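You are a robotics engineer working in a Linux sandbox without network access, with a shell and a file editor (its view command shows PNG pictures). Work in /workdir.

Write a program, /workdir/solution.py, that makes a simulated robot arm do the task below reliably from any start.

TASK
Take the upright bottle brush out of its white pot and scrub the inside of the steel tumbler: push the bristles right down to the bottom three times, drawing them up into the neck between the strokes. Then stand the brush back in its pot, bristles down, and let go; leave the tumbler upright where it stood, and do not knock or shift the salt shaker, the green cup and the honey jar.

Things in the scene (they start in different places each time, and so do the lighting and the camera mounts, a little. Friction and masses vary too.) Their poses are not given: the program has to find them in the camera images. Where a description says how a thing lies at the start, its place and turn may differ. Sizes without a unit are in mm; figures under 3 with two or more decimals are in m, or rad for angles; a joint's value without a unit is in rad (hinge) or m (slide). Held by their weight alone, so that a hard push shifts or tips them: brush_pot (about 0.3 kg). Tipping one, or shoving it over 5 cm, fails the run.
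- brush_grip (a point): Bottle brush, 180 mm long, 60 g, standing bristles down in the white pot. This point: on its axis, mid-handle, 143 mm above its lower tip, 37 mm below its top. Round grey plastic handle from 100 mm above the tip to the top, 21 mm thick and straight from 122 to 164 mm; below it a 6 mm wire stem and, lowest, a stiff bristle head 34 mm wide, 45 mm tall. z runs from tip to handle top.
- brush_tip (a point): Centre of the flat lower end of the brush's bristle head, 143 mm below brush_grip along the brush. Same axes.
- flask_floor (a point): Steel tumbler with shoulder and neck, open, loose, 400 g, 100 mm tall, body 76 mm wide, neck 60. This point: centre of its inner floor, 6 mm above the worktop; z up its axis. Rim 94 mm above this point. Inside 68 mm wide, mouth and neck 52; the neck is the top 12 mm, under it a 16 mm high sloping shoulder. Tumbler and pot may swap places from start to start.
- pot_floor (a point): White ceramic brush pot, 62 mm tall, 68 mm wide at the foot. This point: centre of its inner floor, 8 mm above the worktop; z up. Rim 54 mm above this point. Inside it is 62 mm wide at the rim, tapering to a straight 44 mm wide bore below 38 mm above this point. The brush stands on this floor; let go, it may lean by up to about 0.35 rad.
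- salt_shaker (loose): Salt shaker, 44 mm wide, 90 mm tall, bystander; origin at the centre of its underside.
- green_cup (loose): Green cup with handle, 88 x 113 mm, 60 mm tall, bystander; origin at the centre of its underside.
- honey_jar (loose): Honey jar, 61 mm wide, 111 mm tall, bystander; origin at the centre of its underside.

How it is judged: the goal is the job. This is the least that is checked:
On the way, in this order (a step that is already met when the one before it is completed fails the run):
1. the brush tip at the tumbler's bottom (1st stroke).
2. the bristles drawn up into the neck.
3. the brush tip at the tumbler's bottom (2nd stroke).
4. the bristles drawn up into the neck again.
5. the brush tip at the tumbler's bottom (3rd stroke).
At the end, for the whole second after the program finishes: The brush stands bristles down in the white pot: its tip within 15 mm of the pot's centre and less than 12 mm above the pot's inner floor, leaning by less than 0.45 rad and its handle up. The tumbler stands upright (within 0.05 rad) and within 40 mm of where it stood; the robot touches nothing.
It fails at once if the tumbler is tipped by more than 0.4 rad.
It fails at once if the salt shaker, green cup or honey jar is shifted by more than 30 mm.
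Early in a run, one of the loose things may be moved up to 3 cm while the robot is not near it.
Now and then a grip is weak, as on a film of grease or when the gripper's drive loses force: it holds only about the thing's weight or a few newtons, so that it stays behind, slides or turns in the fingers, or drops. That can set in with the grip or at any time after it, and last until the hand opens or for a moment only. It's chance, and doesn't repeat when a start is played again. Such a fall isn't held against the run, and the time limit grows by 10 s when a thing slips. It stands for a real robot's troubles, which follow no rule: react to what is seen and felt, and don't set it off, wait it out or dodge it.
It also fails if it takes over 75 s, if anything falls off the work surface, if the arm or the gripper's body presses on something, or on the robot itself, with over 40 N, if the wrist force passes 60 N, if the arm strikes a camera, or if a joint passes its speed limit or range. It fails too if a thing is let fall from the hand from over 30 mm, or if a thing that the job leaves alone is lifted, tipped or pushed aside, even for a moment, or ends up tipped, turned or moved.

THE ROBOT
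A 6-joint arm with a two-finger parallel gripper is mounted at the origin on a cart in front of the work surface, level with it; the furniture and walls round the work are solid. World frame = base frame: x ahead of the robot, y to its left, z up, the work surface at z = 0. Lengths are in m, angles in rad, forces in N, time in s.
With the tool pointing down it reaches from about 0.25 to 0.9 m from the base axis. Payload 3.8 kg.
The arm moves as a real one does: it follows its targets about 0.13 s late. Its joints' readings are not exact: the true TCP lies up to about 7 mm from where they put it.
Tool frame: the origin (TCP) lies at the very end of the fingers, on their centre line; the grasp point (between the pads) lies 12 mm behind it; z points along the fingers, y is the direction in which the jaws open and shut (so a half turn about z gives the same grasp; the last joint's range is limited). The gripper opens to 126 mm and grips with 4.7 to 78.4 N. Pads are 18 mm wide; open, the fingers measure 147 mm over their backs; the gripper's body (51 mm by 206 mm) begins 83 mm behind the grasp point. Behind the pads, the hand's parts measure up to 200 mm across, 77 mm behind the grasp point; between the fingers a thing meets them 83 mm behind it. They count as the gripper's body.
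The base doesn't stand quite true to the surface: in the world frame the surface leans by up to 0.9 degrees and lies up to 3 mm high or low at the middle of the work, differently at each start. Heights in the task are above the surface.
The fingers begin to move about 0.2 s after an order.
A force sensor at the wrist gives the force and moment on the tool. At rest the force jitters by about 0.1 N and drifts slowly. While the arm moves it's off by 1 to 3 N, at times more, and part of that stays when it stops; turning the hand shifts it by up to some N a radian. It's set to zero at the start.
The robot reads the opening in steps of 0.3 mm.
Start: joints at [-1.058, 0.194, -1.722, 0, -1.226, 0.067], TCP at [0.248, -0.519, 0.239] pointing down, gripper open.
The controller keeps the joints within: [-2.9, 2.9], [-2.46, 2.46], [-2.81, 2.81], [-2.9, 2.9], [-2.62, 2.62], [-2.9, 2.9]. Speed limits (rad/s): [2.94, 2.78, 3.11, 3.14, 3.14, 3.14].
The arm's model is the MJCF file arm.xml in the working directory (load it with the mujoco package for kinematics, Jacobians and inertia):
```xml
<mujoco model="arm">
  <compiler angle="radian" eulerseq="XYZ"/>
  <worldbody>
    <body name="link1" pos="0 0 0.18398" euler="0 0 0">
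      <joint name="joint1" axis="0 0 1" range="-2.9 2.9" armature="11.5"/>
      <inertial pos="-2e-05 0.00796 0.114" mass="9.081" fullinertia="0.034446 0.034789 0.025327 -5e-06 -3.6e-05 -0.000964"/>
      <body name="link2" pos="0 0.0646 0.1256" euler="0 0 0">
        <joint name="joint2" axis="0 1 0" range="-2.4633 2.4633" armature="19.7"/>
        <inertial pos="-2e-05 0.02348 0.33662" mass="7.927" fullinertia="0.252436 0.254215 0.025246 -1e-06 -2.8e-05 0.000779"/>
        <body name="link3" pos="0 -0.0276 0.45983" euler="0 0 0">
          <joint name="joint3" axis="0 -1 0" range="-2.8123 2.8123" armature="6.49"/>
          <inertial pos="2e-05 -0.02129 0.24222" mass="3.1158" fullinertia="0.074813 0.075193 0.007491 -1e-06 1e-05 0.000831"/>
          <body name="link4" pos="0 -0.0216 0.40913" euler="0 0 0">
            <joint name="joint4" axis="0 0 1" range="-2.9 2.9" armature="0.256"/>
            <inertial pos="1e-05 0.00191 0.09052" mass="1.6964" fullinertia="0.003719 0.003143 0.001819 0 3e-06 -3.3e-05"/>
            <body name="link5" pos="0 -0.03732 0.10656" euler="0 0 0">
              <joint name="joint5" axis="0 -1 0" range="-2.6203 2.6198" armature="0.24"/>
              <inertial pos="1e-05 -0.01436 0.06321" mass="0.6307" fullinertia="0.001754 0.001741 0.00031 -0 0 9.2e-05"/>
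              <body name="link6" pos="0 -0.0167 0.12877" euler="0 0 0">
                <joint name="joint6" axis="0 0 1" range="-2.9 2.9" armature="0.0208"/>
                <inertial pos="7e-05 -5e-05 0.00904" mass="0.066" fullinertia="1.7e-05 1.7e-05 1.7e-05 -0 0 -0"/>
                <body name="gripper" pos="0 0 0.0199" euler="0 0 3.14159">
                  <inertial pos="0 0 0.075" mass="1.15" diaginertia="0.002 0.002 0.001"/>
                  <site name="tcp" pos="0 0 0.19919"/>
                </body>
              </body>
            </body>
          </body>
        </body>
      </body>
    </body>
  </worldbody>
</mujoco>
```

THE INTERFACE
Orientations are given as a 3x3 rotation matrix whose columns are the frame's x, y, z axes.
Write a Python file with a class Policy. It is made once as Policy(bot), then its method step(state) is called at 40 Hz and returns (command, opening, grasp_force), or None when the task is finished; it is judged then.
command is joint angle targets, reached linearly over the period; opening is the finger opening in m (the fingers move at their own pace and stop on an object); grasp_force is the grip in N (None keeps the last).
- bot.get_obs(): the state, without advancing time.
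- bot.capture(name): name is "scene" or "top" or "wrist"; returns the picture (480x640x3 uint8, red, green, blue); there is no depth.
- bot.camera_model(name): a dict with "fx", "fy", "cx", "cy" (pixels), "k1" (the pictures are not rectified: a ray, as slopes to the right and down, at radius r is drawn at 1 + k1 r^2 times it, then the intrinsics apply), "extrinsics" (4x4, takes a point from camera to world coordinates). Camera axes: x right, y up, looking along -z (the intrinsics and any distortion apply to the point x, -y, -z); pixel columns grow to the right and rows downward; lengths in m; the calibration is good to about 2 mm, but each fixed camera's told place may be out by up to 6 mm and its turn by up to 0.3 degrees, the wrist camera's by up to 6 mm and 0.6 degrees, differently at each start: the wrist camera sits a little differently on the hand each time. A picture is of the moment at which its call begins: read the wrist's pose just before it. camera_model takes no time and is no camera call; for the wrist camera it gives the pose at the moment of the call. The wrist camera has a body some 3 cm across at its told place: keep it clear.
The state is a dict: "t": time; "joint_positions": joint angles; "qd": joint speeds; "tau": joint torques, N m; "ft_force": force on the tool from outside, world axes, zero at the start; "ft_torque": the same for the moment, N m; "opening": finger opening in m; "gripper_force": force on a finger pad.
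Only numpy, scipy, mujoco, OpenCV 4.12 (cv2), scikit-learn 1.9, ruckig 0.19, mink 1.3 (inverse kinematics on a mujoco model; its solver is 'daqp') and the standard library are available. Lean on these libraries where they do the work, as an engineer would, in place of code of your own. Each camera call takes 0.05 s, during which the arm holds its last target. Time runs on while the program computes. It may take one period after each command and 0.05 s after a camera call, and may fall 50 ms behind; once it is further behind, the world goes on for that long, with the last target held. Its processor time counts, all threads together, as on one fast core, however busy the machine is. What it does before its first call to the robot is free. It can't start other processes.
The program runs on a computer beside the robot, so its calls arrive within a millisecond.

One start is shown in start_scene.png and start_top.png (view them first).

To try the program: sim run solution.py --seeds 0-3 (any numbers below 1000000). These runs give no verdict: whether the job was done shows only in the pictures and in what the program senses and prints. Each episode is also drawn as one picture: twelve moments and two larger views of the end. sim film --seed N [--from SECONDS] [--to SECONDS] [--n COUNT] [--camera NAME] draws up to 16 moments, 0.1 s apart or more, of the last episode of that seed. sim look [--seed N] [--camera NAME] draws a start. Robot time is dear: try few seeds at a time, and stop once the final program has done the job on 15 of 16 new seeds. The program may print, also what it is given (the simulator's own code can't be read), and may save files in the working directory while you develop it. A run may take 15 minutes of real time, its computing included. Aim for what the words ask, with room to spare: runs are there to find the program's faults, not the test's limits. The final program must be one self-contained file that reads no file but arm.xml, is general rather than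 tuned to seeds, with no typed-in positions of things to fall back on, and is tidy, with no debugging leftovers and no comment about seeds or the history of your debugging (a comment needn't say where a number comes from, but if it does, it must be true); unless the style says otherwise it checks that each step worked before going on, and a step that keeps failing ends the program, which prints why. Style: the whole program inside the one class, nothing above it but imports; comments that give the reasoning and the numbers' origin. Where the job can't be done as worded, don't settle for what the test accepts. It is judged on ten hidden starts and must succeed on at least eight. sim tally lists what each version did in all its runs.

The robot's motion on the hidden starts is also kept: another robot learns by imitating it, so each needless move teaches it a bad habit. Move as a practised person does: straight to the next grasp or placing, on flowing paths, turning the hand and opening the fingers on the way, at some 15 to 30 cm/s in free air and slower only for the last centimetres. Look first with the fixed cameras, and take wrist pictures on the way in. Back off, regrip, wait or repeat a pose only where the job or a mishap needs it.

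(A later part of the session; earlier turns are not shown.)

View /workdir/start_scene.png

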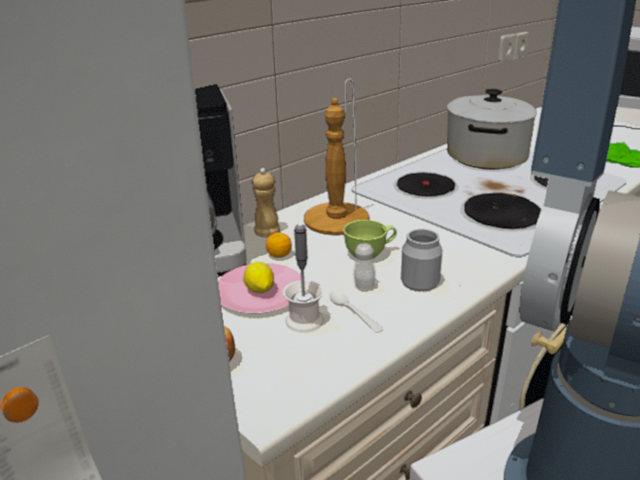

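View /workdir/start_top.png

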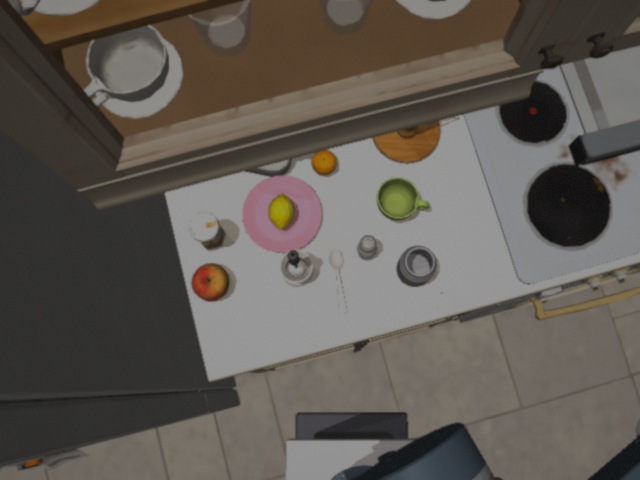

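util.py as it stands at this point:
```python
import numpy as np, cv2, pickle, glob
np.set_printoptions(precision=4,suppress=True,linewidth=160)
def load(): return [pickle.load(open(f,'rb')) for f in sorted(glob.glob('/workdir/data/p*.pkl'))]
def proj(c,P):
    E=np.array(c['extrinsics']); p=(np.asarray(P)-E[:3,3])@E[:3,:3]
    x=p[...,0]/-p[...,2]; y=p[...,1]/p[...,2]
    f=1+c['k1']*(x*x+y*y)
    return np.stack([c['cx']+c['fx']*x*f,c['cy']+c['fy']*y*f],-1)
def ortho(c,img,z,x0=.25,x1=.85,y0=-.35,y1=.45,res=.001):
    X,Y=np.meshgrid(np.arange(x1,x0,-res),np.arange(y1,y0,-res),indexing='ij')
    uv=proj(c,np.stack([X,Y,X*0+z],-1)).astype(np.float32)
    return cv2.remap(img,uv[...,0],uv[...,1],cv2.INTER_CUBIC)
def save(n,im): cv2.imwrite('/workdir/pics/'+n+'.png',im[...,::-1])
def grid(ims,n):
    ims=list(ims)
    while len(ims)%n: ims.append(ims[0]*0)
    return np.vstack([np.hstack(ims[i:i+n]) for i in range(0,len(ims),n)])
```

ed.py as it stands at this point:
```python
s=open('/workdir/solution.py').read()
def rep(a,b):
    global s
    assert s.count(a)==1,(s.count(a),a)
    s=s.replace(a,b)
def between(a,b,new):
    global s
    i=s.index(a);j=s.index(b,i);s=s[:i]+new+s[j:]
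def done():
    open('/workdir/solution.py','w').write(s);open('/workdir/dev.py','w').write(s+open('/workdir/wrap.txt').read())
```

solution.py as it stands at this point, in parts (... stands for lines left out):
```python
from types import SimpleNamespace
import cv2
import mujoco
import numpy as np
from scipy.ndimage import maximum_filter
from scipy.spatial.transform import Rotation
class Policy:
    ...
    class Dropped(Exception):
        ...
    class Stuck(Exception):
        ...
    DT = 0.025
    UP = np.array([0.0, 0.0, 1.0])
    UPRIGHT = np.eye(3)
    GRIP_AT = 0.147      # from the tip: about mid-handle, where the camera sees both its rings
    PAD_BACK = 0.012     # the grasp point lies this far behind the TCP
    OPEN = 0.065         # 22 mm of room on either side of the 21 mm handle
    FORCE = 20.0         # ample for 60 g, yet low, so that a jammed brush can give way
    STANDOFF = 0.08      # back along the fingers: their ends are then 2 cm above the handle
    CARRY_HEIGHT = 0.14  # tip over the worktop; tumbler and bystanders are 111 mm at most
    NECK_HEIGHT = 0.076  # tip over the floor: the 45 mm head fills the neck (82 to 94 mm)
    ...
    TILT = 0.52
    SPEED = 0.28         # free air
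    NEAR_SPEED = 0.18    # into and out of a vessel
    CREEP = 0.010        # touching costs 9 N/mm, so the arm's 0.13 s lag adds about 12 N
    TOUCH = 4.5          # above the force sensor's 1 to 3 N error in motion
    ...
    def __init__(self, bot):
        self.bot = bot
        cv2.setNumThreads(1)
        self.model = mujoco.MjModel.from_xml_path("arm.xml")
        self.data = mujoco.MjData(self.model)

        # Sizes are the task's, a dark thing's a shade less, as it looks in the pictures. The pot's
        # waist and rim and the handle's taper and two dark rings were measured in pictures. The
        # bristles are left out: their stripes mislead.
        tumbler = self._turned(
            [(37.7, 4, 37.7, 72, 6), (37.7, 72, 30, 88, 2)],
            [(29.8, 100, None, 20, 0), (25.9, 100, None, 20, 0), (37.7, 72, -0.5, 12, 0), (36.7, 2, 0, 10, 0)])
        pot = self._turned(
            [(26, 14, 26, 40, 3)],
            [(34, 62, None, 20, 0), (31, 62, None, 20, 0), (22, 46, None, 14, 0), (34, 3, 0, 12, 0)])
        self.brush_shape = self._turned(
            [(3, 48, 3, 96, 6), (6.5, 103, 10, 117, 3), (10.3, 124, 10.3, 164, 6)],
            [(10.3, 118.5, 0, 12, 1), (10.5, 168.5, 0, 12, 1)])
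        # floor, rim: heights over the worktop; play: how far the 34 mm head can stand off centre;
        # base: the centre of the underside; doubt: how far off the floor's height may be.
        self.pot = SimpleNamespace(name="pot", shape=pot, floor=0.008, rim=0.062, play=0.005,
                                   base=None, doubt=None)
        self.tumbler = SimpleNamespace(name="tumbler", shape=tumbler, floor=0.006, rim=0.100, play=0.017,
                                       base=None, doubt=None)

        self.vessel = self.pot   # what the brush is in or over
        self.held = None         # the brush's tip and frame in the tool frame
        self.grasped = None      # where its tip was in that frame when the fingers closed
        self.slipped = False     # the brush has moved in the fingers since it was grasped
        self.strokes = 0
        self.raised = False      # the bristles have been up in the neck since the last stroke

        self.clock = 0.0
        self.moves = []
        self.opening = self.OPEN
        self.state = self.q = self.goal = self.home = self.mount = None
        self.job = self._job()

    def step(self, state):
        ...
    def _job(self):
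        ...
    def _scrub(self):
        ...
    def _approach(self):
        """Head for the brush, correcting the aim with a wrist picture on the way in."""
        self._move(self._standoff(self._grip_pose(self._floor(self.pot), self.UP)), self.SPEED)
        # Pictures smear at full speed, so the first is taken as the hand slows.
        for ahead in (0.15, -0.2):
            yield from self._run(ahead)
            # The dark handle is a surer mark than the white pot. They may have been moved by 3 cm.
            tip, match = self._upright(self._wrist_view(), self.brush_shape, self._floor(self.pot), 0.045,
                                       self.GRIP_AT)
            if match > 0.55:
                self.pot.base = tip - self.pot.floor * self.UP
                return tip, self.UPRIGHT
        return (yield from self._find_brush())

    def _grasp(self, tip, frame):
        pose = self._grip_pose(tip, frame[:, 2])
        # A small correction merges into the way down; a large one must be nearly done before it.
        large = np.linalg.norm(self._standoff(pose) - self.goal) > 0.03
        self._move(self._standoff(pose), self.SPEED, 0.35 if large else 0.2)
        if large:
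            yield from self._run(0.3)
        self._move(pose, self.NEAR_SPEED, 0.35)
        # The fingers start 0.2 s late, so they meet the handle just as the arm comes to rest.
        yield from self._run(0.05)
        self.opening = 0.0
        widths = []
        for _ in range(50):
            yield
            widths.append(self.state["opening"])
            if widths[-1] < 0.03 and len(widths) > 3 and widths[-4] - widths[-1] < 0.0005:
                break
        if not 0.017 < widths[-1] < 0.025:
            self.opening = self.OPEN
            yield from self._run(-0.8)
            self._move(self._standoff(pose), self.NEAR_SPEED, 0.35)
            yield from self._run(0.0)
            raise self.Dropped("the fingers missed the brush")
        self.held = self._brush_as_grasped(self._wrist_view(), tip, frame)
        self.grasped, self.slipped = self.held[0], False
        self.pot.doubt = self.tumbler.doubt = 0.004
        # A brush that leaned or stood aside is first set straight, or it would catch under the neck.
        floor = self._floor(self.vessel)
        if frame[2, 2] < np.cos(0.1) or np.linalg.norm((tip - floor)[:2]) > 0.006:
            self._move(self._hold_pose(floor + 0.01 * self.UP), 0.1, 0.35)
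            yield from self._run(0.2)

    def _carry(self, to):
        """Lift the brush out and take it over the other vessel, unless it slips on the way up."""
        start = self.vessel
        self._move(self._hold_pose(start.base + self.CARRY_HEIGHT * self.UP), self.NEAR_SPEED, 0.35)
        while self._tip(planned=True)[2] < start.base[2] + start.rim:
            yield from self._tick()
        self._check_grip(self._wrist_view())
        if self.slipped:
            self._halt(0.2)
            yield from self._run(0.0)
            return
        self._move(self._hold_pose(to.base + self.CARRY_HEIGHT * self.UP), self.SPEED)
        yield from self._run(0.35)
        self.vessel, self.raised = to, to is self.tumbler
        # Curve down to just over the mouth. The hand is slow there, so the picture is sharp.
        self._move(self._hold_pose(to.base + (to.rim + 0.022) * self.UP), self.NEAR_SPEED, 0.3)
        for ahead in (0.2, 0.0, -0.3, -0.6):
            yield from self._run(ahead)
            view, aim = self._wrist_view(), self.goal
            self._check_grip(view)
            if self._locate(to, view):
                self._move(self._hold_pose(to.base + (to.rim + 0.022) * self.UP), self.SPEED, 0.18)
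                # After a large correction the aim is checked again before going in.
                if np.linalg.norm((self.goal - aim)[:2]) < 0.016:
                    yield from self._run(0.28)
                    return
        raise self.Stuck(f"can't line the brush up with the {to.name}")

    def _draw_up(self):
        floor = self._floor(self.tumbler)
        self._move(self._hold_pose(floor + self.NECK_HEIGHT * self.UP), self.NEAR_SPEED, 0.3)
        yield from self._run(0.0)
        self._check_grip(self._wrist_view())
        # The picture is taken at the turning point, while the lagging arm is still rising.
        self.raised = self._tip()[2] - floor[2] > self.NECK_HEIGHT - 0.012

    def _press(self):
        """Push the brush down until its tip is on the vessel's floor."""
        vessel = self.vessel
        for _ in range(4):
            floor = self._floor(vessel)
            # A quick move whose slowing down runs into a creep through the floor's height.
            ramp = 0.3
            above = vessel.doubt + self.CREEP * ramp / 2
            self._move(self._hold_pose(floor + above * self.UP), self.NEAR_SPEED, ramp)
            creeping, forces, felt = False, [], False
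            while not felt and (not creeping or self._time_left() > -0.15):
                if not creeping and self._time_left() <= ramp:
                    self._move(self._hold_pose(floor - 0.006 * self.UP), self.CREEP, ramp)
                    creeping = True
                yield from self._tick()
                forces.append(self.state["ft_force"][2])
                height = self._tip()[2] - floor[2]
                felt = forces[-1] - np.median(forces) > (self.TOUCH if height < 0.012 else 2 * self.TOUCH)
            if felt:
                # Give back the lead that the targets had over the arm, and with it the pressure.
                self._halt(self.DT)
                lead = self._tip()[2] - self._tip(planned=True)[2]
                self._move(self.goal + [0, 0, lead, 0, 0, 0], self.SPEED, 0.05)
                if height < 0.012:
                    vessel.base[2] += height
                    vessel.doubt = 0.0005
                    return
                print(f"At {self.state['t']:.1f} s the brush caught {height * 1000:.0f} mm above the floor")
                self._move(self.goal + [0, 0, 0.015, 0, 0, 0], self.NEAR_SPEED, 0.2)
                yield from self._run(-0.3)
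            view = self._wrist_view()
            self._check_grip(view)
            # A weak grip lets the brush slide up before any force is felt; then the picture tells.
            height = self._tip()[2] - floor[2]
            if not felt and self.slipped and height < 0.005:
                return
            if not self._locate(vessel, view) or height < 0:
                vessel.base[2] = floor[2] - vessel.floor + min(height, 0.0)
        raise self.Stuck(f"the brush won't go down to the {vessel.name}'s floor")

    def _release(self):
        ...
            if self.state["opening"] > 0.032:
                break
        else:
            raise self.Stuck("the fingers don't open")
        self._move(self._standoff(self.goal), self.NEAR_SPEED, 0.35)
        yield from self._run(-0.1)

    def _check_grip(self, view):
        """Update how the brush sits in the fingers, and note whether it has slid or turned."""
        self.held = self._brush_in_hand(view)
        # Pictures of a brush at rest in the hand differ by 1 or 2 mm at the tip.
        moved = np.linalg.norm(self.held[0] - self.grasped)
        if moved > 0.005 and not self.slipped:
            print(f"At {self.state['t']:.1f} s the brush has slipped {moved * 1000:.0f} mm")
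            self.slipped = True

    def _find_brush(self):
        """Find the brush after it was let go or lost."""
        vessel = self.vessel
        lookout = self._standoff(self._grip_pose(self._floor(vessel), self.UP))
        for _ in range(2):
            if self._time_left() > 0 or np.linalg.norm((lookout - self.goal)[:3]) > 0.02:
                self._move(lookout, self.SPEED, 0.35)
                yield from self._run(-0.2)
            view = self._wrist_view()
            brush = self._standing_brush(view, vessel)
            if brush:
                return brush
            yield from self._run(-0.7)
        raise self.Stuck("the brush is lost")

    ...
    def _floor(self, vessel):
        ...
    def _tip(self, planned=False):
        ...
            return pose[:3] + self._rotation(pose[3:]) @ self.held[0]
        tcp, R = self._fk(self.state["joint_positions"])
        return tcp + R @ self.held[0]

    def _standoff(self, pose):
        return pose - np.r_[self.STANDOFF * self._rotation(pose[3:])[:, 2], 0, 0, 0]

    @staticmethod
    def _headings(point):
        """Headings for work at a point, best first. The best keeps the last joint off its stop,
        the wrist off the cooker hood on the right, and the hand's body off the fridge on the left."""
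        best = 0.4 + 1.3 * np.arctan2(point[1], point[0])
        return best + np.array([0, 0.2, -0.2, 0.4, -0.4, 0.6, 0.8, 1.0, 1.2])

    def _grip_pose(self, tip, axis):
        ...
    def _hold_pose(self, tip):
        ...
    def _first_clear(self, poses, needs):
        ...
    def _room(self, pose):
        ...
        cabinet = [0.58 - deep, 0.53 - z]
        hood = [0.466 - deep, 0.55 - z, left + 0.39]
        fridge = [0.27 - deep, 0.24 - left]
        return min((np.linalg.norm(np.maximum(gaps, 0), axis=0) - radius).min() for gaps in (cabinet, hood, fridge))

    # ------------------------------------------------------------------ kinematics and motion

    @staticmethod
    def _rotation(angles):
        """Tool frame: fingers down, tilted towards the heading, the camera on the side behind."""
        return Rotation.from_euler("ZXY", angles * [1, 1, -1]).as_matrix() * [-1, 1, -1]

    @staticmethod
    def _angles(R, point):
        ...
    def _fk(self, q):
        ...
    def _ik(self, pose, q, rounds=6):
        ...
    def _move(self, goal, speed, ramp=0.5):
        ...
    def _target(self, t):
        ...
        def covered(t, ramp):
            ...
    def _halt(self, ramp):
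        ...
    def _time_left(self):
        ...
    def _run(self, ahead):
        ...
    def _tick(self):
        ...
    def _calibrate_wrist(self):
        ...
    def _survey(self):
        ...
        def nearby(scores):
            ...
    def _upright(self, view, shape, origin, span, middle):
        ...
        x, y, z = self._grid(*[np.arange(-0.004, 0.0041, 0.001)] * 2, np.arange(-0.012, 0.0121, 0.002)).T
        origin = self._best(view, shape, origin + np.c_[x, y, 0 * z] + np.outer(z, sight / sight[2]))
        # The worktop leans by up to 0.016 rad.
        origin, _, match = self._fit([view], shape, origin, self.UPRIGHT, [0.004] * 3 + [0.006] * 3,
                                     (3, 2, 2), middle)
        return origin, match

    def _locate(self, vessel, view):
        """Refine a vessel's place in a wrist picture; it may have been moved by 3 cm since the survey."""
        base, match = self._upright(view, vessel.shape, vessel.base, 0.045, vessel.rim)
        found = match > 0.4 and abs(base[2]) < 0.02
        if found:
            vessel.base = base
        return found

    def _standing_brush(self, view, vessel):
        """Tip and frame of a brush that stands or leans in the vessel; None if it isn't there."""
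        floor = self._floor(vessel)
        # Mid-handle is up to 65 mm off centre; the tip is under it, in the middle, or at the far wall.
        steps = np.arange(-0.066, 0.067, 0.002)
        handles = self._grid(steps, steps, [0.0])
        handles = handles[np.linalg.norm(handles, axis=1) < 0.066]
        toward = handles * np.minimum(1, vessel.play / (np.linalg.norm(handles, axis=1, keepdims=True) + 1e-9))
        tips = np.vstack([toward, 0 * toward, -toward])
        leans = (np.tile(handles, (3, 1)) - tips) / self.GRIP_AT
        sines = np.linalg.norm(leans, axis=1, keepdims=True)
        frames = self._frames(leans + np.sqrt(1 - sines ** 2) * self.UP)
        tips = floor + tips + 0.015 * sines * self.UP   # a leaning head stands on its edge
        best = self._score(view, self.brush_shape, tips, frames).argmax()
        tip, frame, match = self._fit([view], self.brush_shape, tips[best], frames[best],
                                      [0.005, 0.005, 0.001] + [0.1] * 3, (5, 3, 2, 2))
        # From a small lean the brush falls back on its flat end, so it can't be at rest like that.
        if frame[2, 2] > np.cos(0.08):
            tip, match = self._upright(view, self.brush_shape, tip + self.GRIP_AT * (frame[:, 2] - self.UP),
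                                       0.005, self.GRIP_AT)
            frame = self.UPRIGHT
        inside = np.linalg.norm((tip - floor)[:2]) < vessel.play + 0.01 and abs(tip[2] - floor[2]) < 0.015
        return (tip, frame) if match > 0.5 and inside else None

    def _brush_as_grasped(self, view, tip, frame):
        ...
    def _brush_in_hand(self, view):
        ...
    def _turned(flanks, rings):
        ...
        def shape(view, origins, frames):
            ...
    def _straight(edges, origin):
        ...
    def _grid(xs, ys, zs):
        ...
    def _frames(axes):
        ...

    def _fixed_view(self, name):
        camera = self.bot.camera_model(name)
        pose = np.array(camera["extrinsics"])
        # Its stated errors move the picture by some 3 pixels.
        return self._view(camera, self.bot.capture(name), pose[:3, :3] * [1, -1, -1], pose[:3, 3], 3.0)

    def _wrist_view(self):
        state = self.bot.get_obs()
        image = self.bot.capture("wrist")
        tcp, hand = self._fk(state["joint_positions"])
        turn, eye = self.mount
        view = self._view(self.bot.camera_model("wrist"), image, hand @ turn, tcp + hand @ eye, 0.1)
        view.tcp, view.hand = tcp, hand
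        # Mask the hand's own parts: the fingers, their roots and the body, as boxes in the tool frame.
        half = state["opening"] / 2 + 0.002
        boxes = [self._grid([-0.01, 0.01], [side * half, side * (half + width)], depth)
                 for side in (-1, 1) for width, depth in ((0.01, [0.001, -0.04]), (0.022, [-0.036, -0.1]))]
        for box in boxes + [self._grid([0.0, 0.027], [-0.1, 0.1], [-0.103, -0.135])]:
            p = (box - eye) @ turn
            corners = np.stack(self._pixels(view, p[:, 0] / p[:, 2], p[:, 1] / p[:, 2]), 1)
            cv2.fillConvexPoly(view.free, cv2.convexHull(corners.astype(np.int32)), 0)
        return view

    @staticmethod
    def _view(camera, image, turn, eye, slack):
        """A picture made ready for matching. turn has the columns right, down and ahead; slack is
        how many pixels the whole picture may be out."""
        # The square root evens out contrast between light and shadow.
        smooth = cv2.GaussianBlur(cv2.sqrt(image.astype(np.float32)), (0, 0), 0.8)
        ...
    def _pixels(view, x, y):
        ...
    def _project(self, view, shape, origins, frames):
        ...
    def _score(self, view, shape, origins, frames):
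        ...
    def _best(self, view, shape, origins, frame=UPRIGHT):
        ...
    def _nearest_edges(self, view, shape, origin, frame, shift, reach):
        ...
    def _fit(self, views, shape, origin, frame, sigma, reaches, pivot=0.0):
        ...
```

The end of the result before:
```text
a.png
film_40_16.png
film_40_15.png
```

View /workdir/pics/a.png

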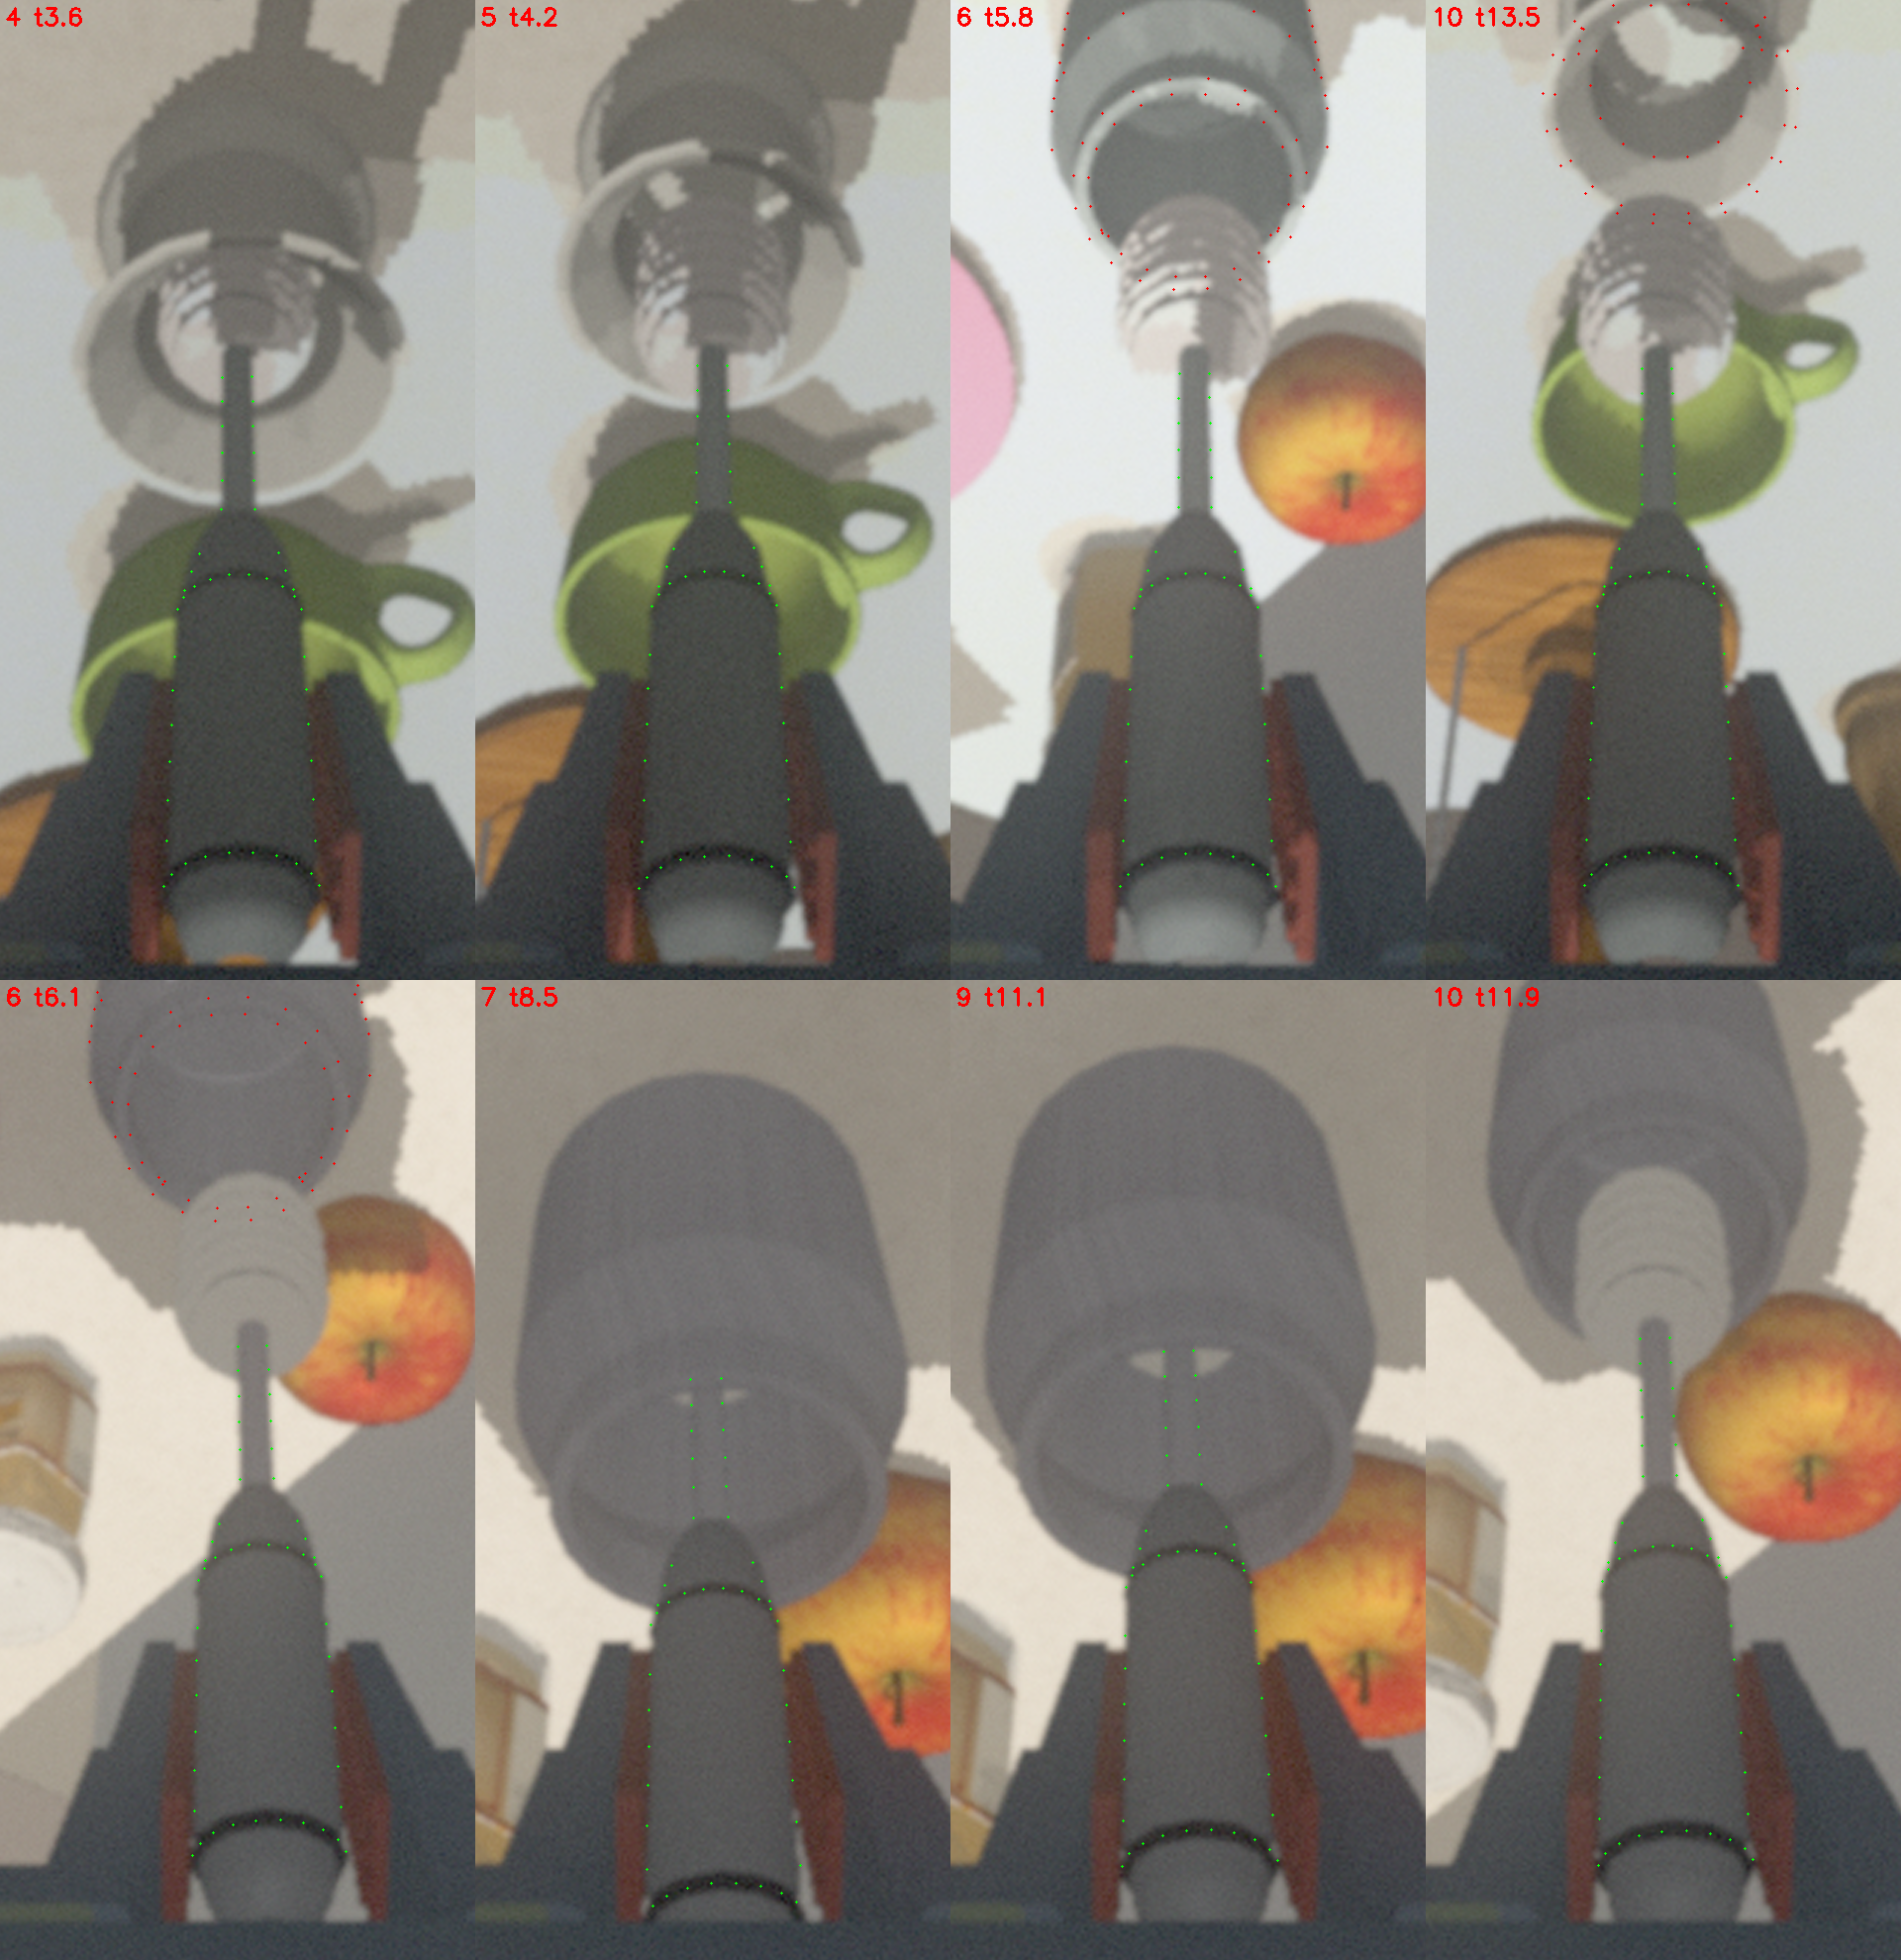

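```bash
cd /workdir; cat > plot.py <<'E'
from util import *
import sys
ims=[]
for f in sys.argv[1:]:
    p,l=pickle.load(open(f,'rb'));l=np.array(l);I=np.full((420,1800,3),255,np.uint8);t=l[:,0];X=t/max(25,t[-1])*1780+10
    v=np.r_[0,np.linalg.norm(np.diff(l[:,7:10],axis=0),axis=1)/np.diff(t)]
    for y,c in((v*1000,(255,0,0)),(l[:,9]*1000,(0,0,255)),(l[:,12]*5+20,(0,160,0)),(l[:,14]*5,(200,0,200)),(l[:,13]*1000,(0,0,0))):
        cv2.polylines(I,[np.c_[X,410-y].astype(np.int32)],False,c,1,cv2.LINE_AA)
    for k in range(0,int(max(25,t[-1]))+1):cv2.putText(I,str(k),(int(k/max(25,t[-1])*1780+6),418),0,.4,(0,0,0))
    for k in(100,200,300):I[410-k,::6]=150
    for x in p:I[:15,int(x[0]['t']/max(25,t[-1])*1780+10)]=0
    ims.append(I)
save('a',np.vstack(ims))
E
python plot.py old/r7908503634.pkl data/r8709620568.pkl data/r8651346029.pkl old/r8431464794.pkl
```

View /workdir/pics/a.png

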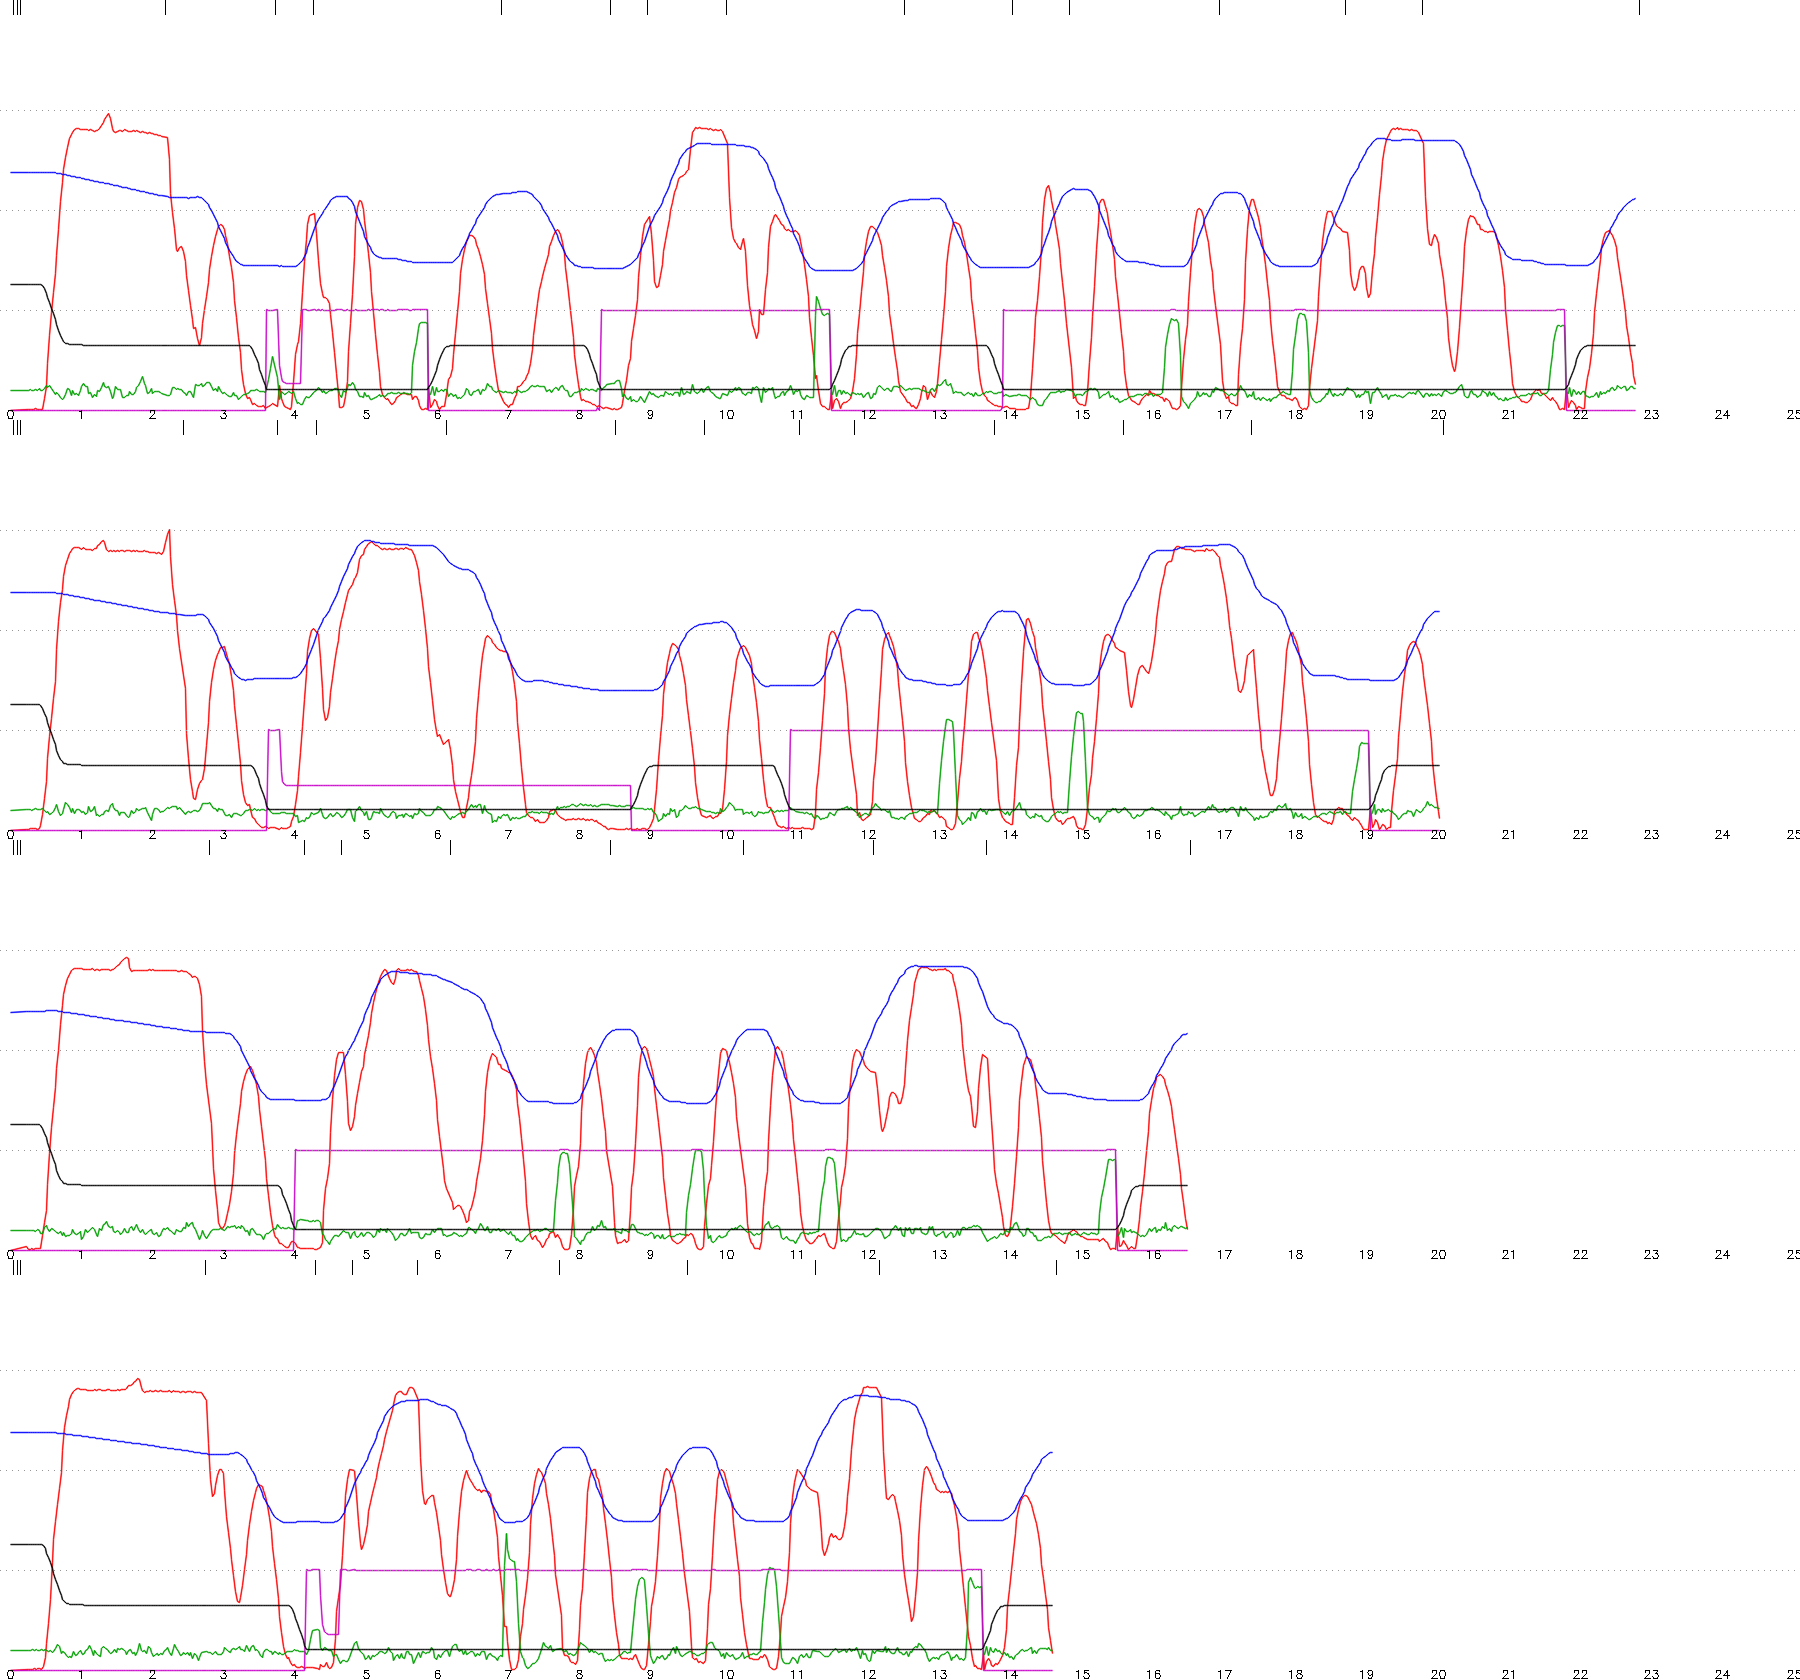

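```bash
cd /workdir; python - <<'E'
from ed import *
rep("    def _wrist_view(self):\n",'''    def _look(self):
        """A wrist view. The targets stand still for the two periods that a picture takes, so they
        run one period ahead before it and catch one up after it, and the arm flows through."""
        self.clock += self.DT
        yield from self._tick()
        self.clock += self.DT
        return self._wrist_view()

    def _wrist_view(self):
''')
rep('''        for ahead in (0.15, -0.2):
            yield from self._run(ahead)
            # The dark handle is a surer mark than the white pot. They may have been moved by 3 cm.
            tip, match = self._upright(self._wrist_view(), self.brush_shape, self._floor(self.pot), 0.045,
                                       self.GRIP_AT)
''','''        for ahead in (0.33, -0.1):
            yield from self._run(ahead)
            view = yield from self._look()
            # The dark handle is a surer mark than the white pot. They may have been moved by 3 cm.
            tip, match = self._upright(view, self.brush_shape, self._floor(self.pot), 0.045, self.GRIP_AT)
''')
rep('''            yield from self._tick()
        self._check_grip(self._wrist_view())
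''','''            yield from self._tick()
        self._check_grip((yield from self._look()))
''')
rep("start.base[2] + start.rim:","start.base[2] + start.rim - 0.01:")
between("        self._move(self._hold_pose(to.base + self.CARRY_HEIGHT * self.UP), self.SPEED)","    def _draw_up",'''        yield from self._deliver(to)

    def _deliver(self, to):
        """Take the brush over a vessel's mouth and line it up."""
        self._move(self._hold_pose(to.base + self.CARRY_HEIGHT * self.UP), self.SPEED)
        yield from self._run(0.35)
        self.vessel, self.raised = to, to is self.tumbler
        # Curve down to just over the mouth. The hand is slow there, so the picture is sharp.
        over = (to.rim + 0.026) * self.UP
        self._move(self._hold_pose(to.base + over), self.NEAR_SPEED, 0.3)
        for ahead in (0.33, 0.05, -0.3, -0.6):
            yield from self._run(ahead)
            view, aim = (yield from self._look()), self.goal
            self._check_grip(view)
            if self._locate(to, view):
                self._move(self._hold_pose(to.base + over), self.SPEED, 0.17)
                # A small correction is over before the tip is at the rim; a large one is checked again.
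                if np.linalg.norm((self.goal - aim)[:2]) < 0.016:
                    return
        raise self.Stuck(f"can't line the brush up with the {to.name}")

''')
rep('''        yield from self._run(0.0)
        self._check_grip(self._wrist_view())
''','''        yield from self._run(0.08)
        self._check_grip((yield from self._look()))
''')
rep("self.NECK_HEIGHT - 0.012","self.NECK_HEIGHT - 0.016")
rep("vessel.doubt = 0.0005\n","vessel.doubt = 0.0\n")
between("    def _check_grip(","    def _find_brush",'''    def _check_grip(self, view):
        """Update how the brush sits in the fingers, and note whether the grip is failing."""
        self.held = self._brush_in_hand(view)
        # Pictures of a brush at rest in the hand differ by up to 4 mm at the tip.
        moved, force = np.linalg.norm(self.held[0] - self.grasped), self.state["gripper_force"]
        if not self.slipped and (moved > 0.006 or force < 0.6 * self.FORCE):
            print(f"At {self.state['t']:.1f} s the grip is weak: {force:.0f} N, brush moved {moved * 1000:.0f} mm")
            self.slipped = True

''')
rep("self.pot.doubt = self.tumbler.doubt = 0.004",'''self.pot.doubt, self.tumbler.doubt = 0.003, 0.005
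        if self.vessel is self.pot and not self.pot.sure:
            # Where the brush stood, in the arm's own readings, is the best aim for putting it back.
            self.pot.base, self.pot.sure = self._tip() - self.pot.floor * self.UP, True''')
between("    def _locate(","    def _standing_brush",'''    def _locate(self, vessel, view):
        """Refine a vessel's place in a wrist picture; it may have been moved by 3 cm since the survey."""
        tip, frame = self.held
        self._mask(view, tip + self._grid([-0.018, 0.018], [-0.018, 0.018], [0.008, 0.04]) @ frame.T)
        base, match = self._upright(view, vessel.shape, vessel.base, 0.045, vessel.rim)
        found = match > 0.35 and abs(base[2]) < 0.02
        # A place that is already sure gives way only to a clear picture of the vessel elsewhere.
        if found and (not vessel.sure or match > 0.5 and np.linalg.norm((base - vessel.base)[:2]) > 0.008):
            vessel.base, vessel.sure = base, False
        return found or vessel.sure

''')
rep('''                self._move(self.goal + [0, 0, 0.015,''','''                vessel.sure = False
                self._move(self.goal + [0, 0, 0.015,''')
rep('''base=None, doubt=None)
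        self.tumbler''','''base=None, sure=False, doubt=None)
        self.tumbler''')
rep("base=None, doubt=None)\n\n","base=None, sure=False, doubt=None)\n\n")
rep("        # base: the centre of the underside; doubt: how far off the floor's height may be.","        # base: the centre of the underside; sure: known better than a picture can tell;\n        # doubt: how far off the floor's height may be.")
between("        for box in boxes + [","    @staticmethod\n    def _view",'''        for box in boxes + [self._grid([0.0, 0.027], [-0.1, 0.1], [-0.103, -0.135])]:
            self._mask(view, box)
        return view

    def _mask(self, view, corners):
        """Leave out of the matching what lies behind a convex body, given in the tool frame."""
        turn, eye = self.mount
        p = (corners - eye) @ turn
        pixels = np.stack(self._pixels(view, p[:, 0] / p[:, 2], p[:, 1] / p[:, 2]), 1)
        cv2.fillConvexPoly(view.free, cv2.convexHull(pixels.astype(np.int32)), 0)

''')
done()
E
cat > inj.txt <<'E'

_D=Policy
class Policy(_D):
    n=0;t0=None
    def _deliver(s,to):
        s.n+=1
        if s.n==LEG: s.t0=s.state['t']+DELAY
        yield from _D._deliver(s,to)
    def step(s,st):
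        r=_D.step(s,st)
        if r is not None and s.t0 and s.t0<st['t']<s.t0+.13: r=(r[0],.03,r[2])
        return r
E
inj(){ (cat dev.py; echo "LEG=$1;DELAY=$2"; cat inj.txt) > devi.py; }; inj 1 0.5;  mv data/r*.pkl old; sim run dev.py --seeds 11,17,18 | grep -v drawn; python plot.py data/r*.pkl; sim run devi.py --seeds 19
```

View /workdir/pics/a.png

```text
seed 11: ran (17.49 s, 0.07 s of it while the program computed)
  peaks (forces smoothed over 0.04 s; joint_speed as a share of its limit): {'wrist_N': 18.5, 'joint_speed': 0.36}
  printed:
    /workdir/data/r9076038771.pkl
     6.3 loc tumbler [ 462.9 -159.    -1.8] [12.9 -4.  -1.8] m0.79
     13.6 loc pot [414.3 162.5   0. ] [0. 0. 0.] m0.60
     16.1 stand (array([ 0.9,  2.1, -0.7]), array([0., 0.])) m0.83
    Done at 16.1 s: three strokes, and the brush stands in its pot
    4.7:[ 0.7  0.  -0.3]0.86 6.3:[ 0.3 -0.1 -0.1]0.84 <tumbler 4.0> 8.4:[0.1 0.  0. ]0.80 <tumbler -0.0> 10.2:[ 0.  -0.   0.1]0.84 <tumbler -0.1> 11.9:[ 0.  -0.   0.1]0.84 13.6:[ 0.3  0.2 -0. ]0.87 <pot -0.4>
     min pad force 19.972987349610776
seed 17: ran (17.5 s)
  peaks (forces smoothed over 0.04 s; joint_speed as a share of its limit): {'wrist_N': 17.73, 'joint_speed': 0.32}
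  printed:
    /workdir/data/r9076124197.pkl
     6.2 loc tumbler [ 533.3 -141.2    0.4] [ 8.3 -6.2  0.4] m0.74
     13.7 loc pot [504.3 160.8   4.6] [0. 0. 0.] m0.65
     16.1 stand (array([1. , 1.1, 0.5]), array([0., 0.])) m0.87
    Done at 16.1 s: three strokes, and the brush stands in its pot
    4.7:[ 1.2 -0.  -0.5]0.82 6.2:[-0.  -0.1  0.1]0.84 <tumbler 0.8> 8.5:[ 0.3  0.2 -0.1]0.81 <tumbler 0.0> 10.3:[-0.4 -0.1  0.2]0.78 <tumbler -0.0> 12.1:[ 0.6 -0.  -0.2]0.75 13.7:[-0.5  0.1  0.3]0.84 <pot -0.3>
     min pad force 19.997632652521133
seed 18: ran (16.72 s, 0.07 s of it while the program computed)
  peaks (forces smoothed over 0.04 s; joint_speed as a share of its limit): {'wrist_N': 19.33, 'joint_speed': 0.53}
  printed:
    /workdir/data/r9076755582.pkl
     5.6 loc tumbler [470.4 188.3   2.9] [ 0.4 -1.7  2.9] m0.63
     12.9 loc pot [ 530.9 -100.2    5.3] [0. 0. 0.] m0.28
     15.4 stand (array([ 0.6,  0.1, -0.4]), array([0., 0.])) m0.85
    Done at 15.4 s: three strokes, and the brush stands in its pot
    4.0:[ 0.2 -0.1  0. ]0.80 5.6:[-0.2 -0.2  0.2]0.80 <tumbler 2.0> 7.8:[ 0.1 -0.  -0. ]0.77 <tumbler 0.0> 9.5:[ 0.3  0.  -0.1]0.79 <tumbler -0.1> 11.3:[ 0.  -0.1 -0.1]0.79 12.9:[-0.1  0.1  0.1]0.77 <pot -0.3>
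     min pad force 19.99301601201296
3 run
seed 19: ran (13.07 s, 0.07 s of it while the program computed)
  peaks (forces smoothed over 0.04 s; joint_speed as a share of its limit): {'wrist_N': 2.59, 'joint_speed': 0.64}
  printed:
    /workdir/data/r9155558878.pkl
    At 5.7 s the brush slid out of the fingers; looking for it
     7.2 stand (array([4.6, 2.8, 7. ]), array([-48. ,  -6.9])) m0.55
    At 10.2 s the fingers missed the brush; looking for it
     11.2 stand None m0.31
     11.7 stand None m0.37
    Stopped after 0 strokes: the brush is lost
    4.7:[ 0.6  0.  -0.3]0.79
     min pad force 0.0
seed 19 drawn, picture: /workdir/pics/film_44_19.png
1 run
```

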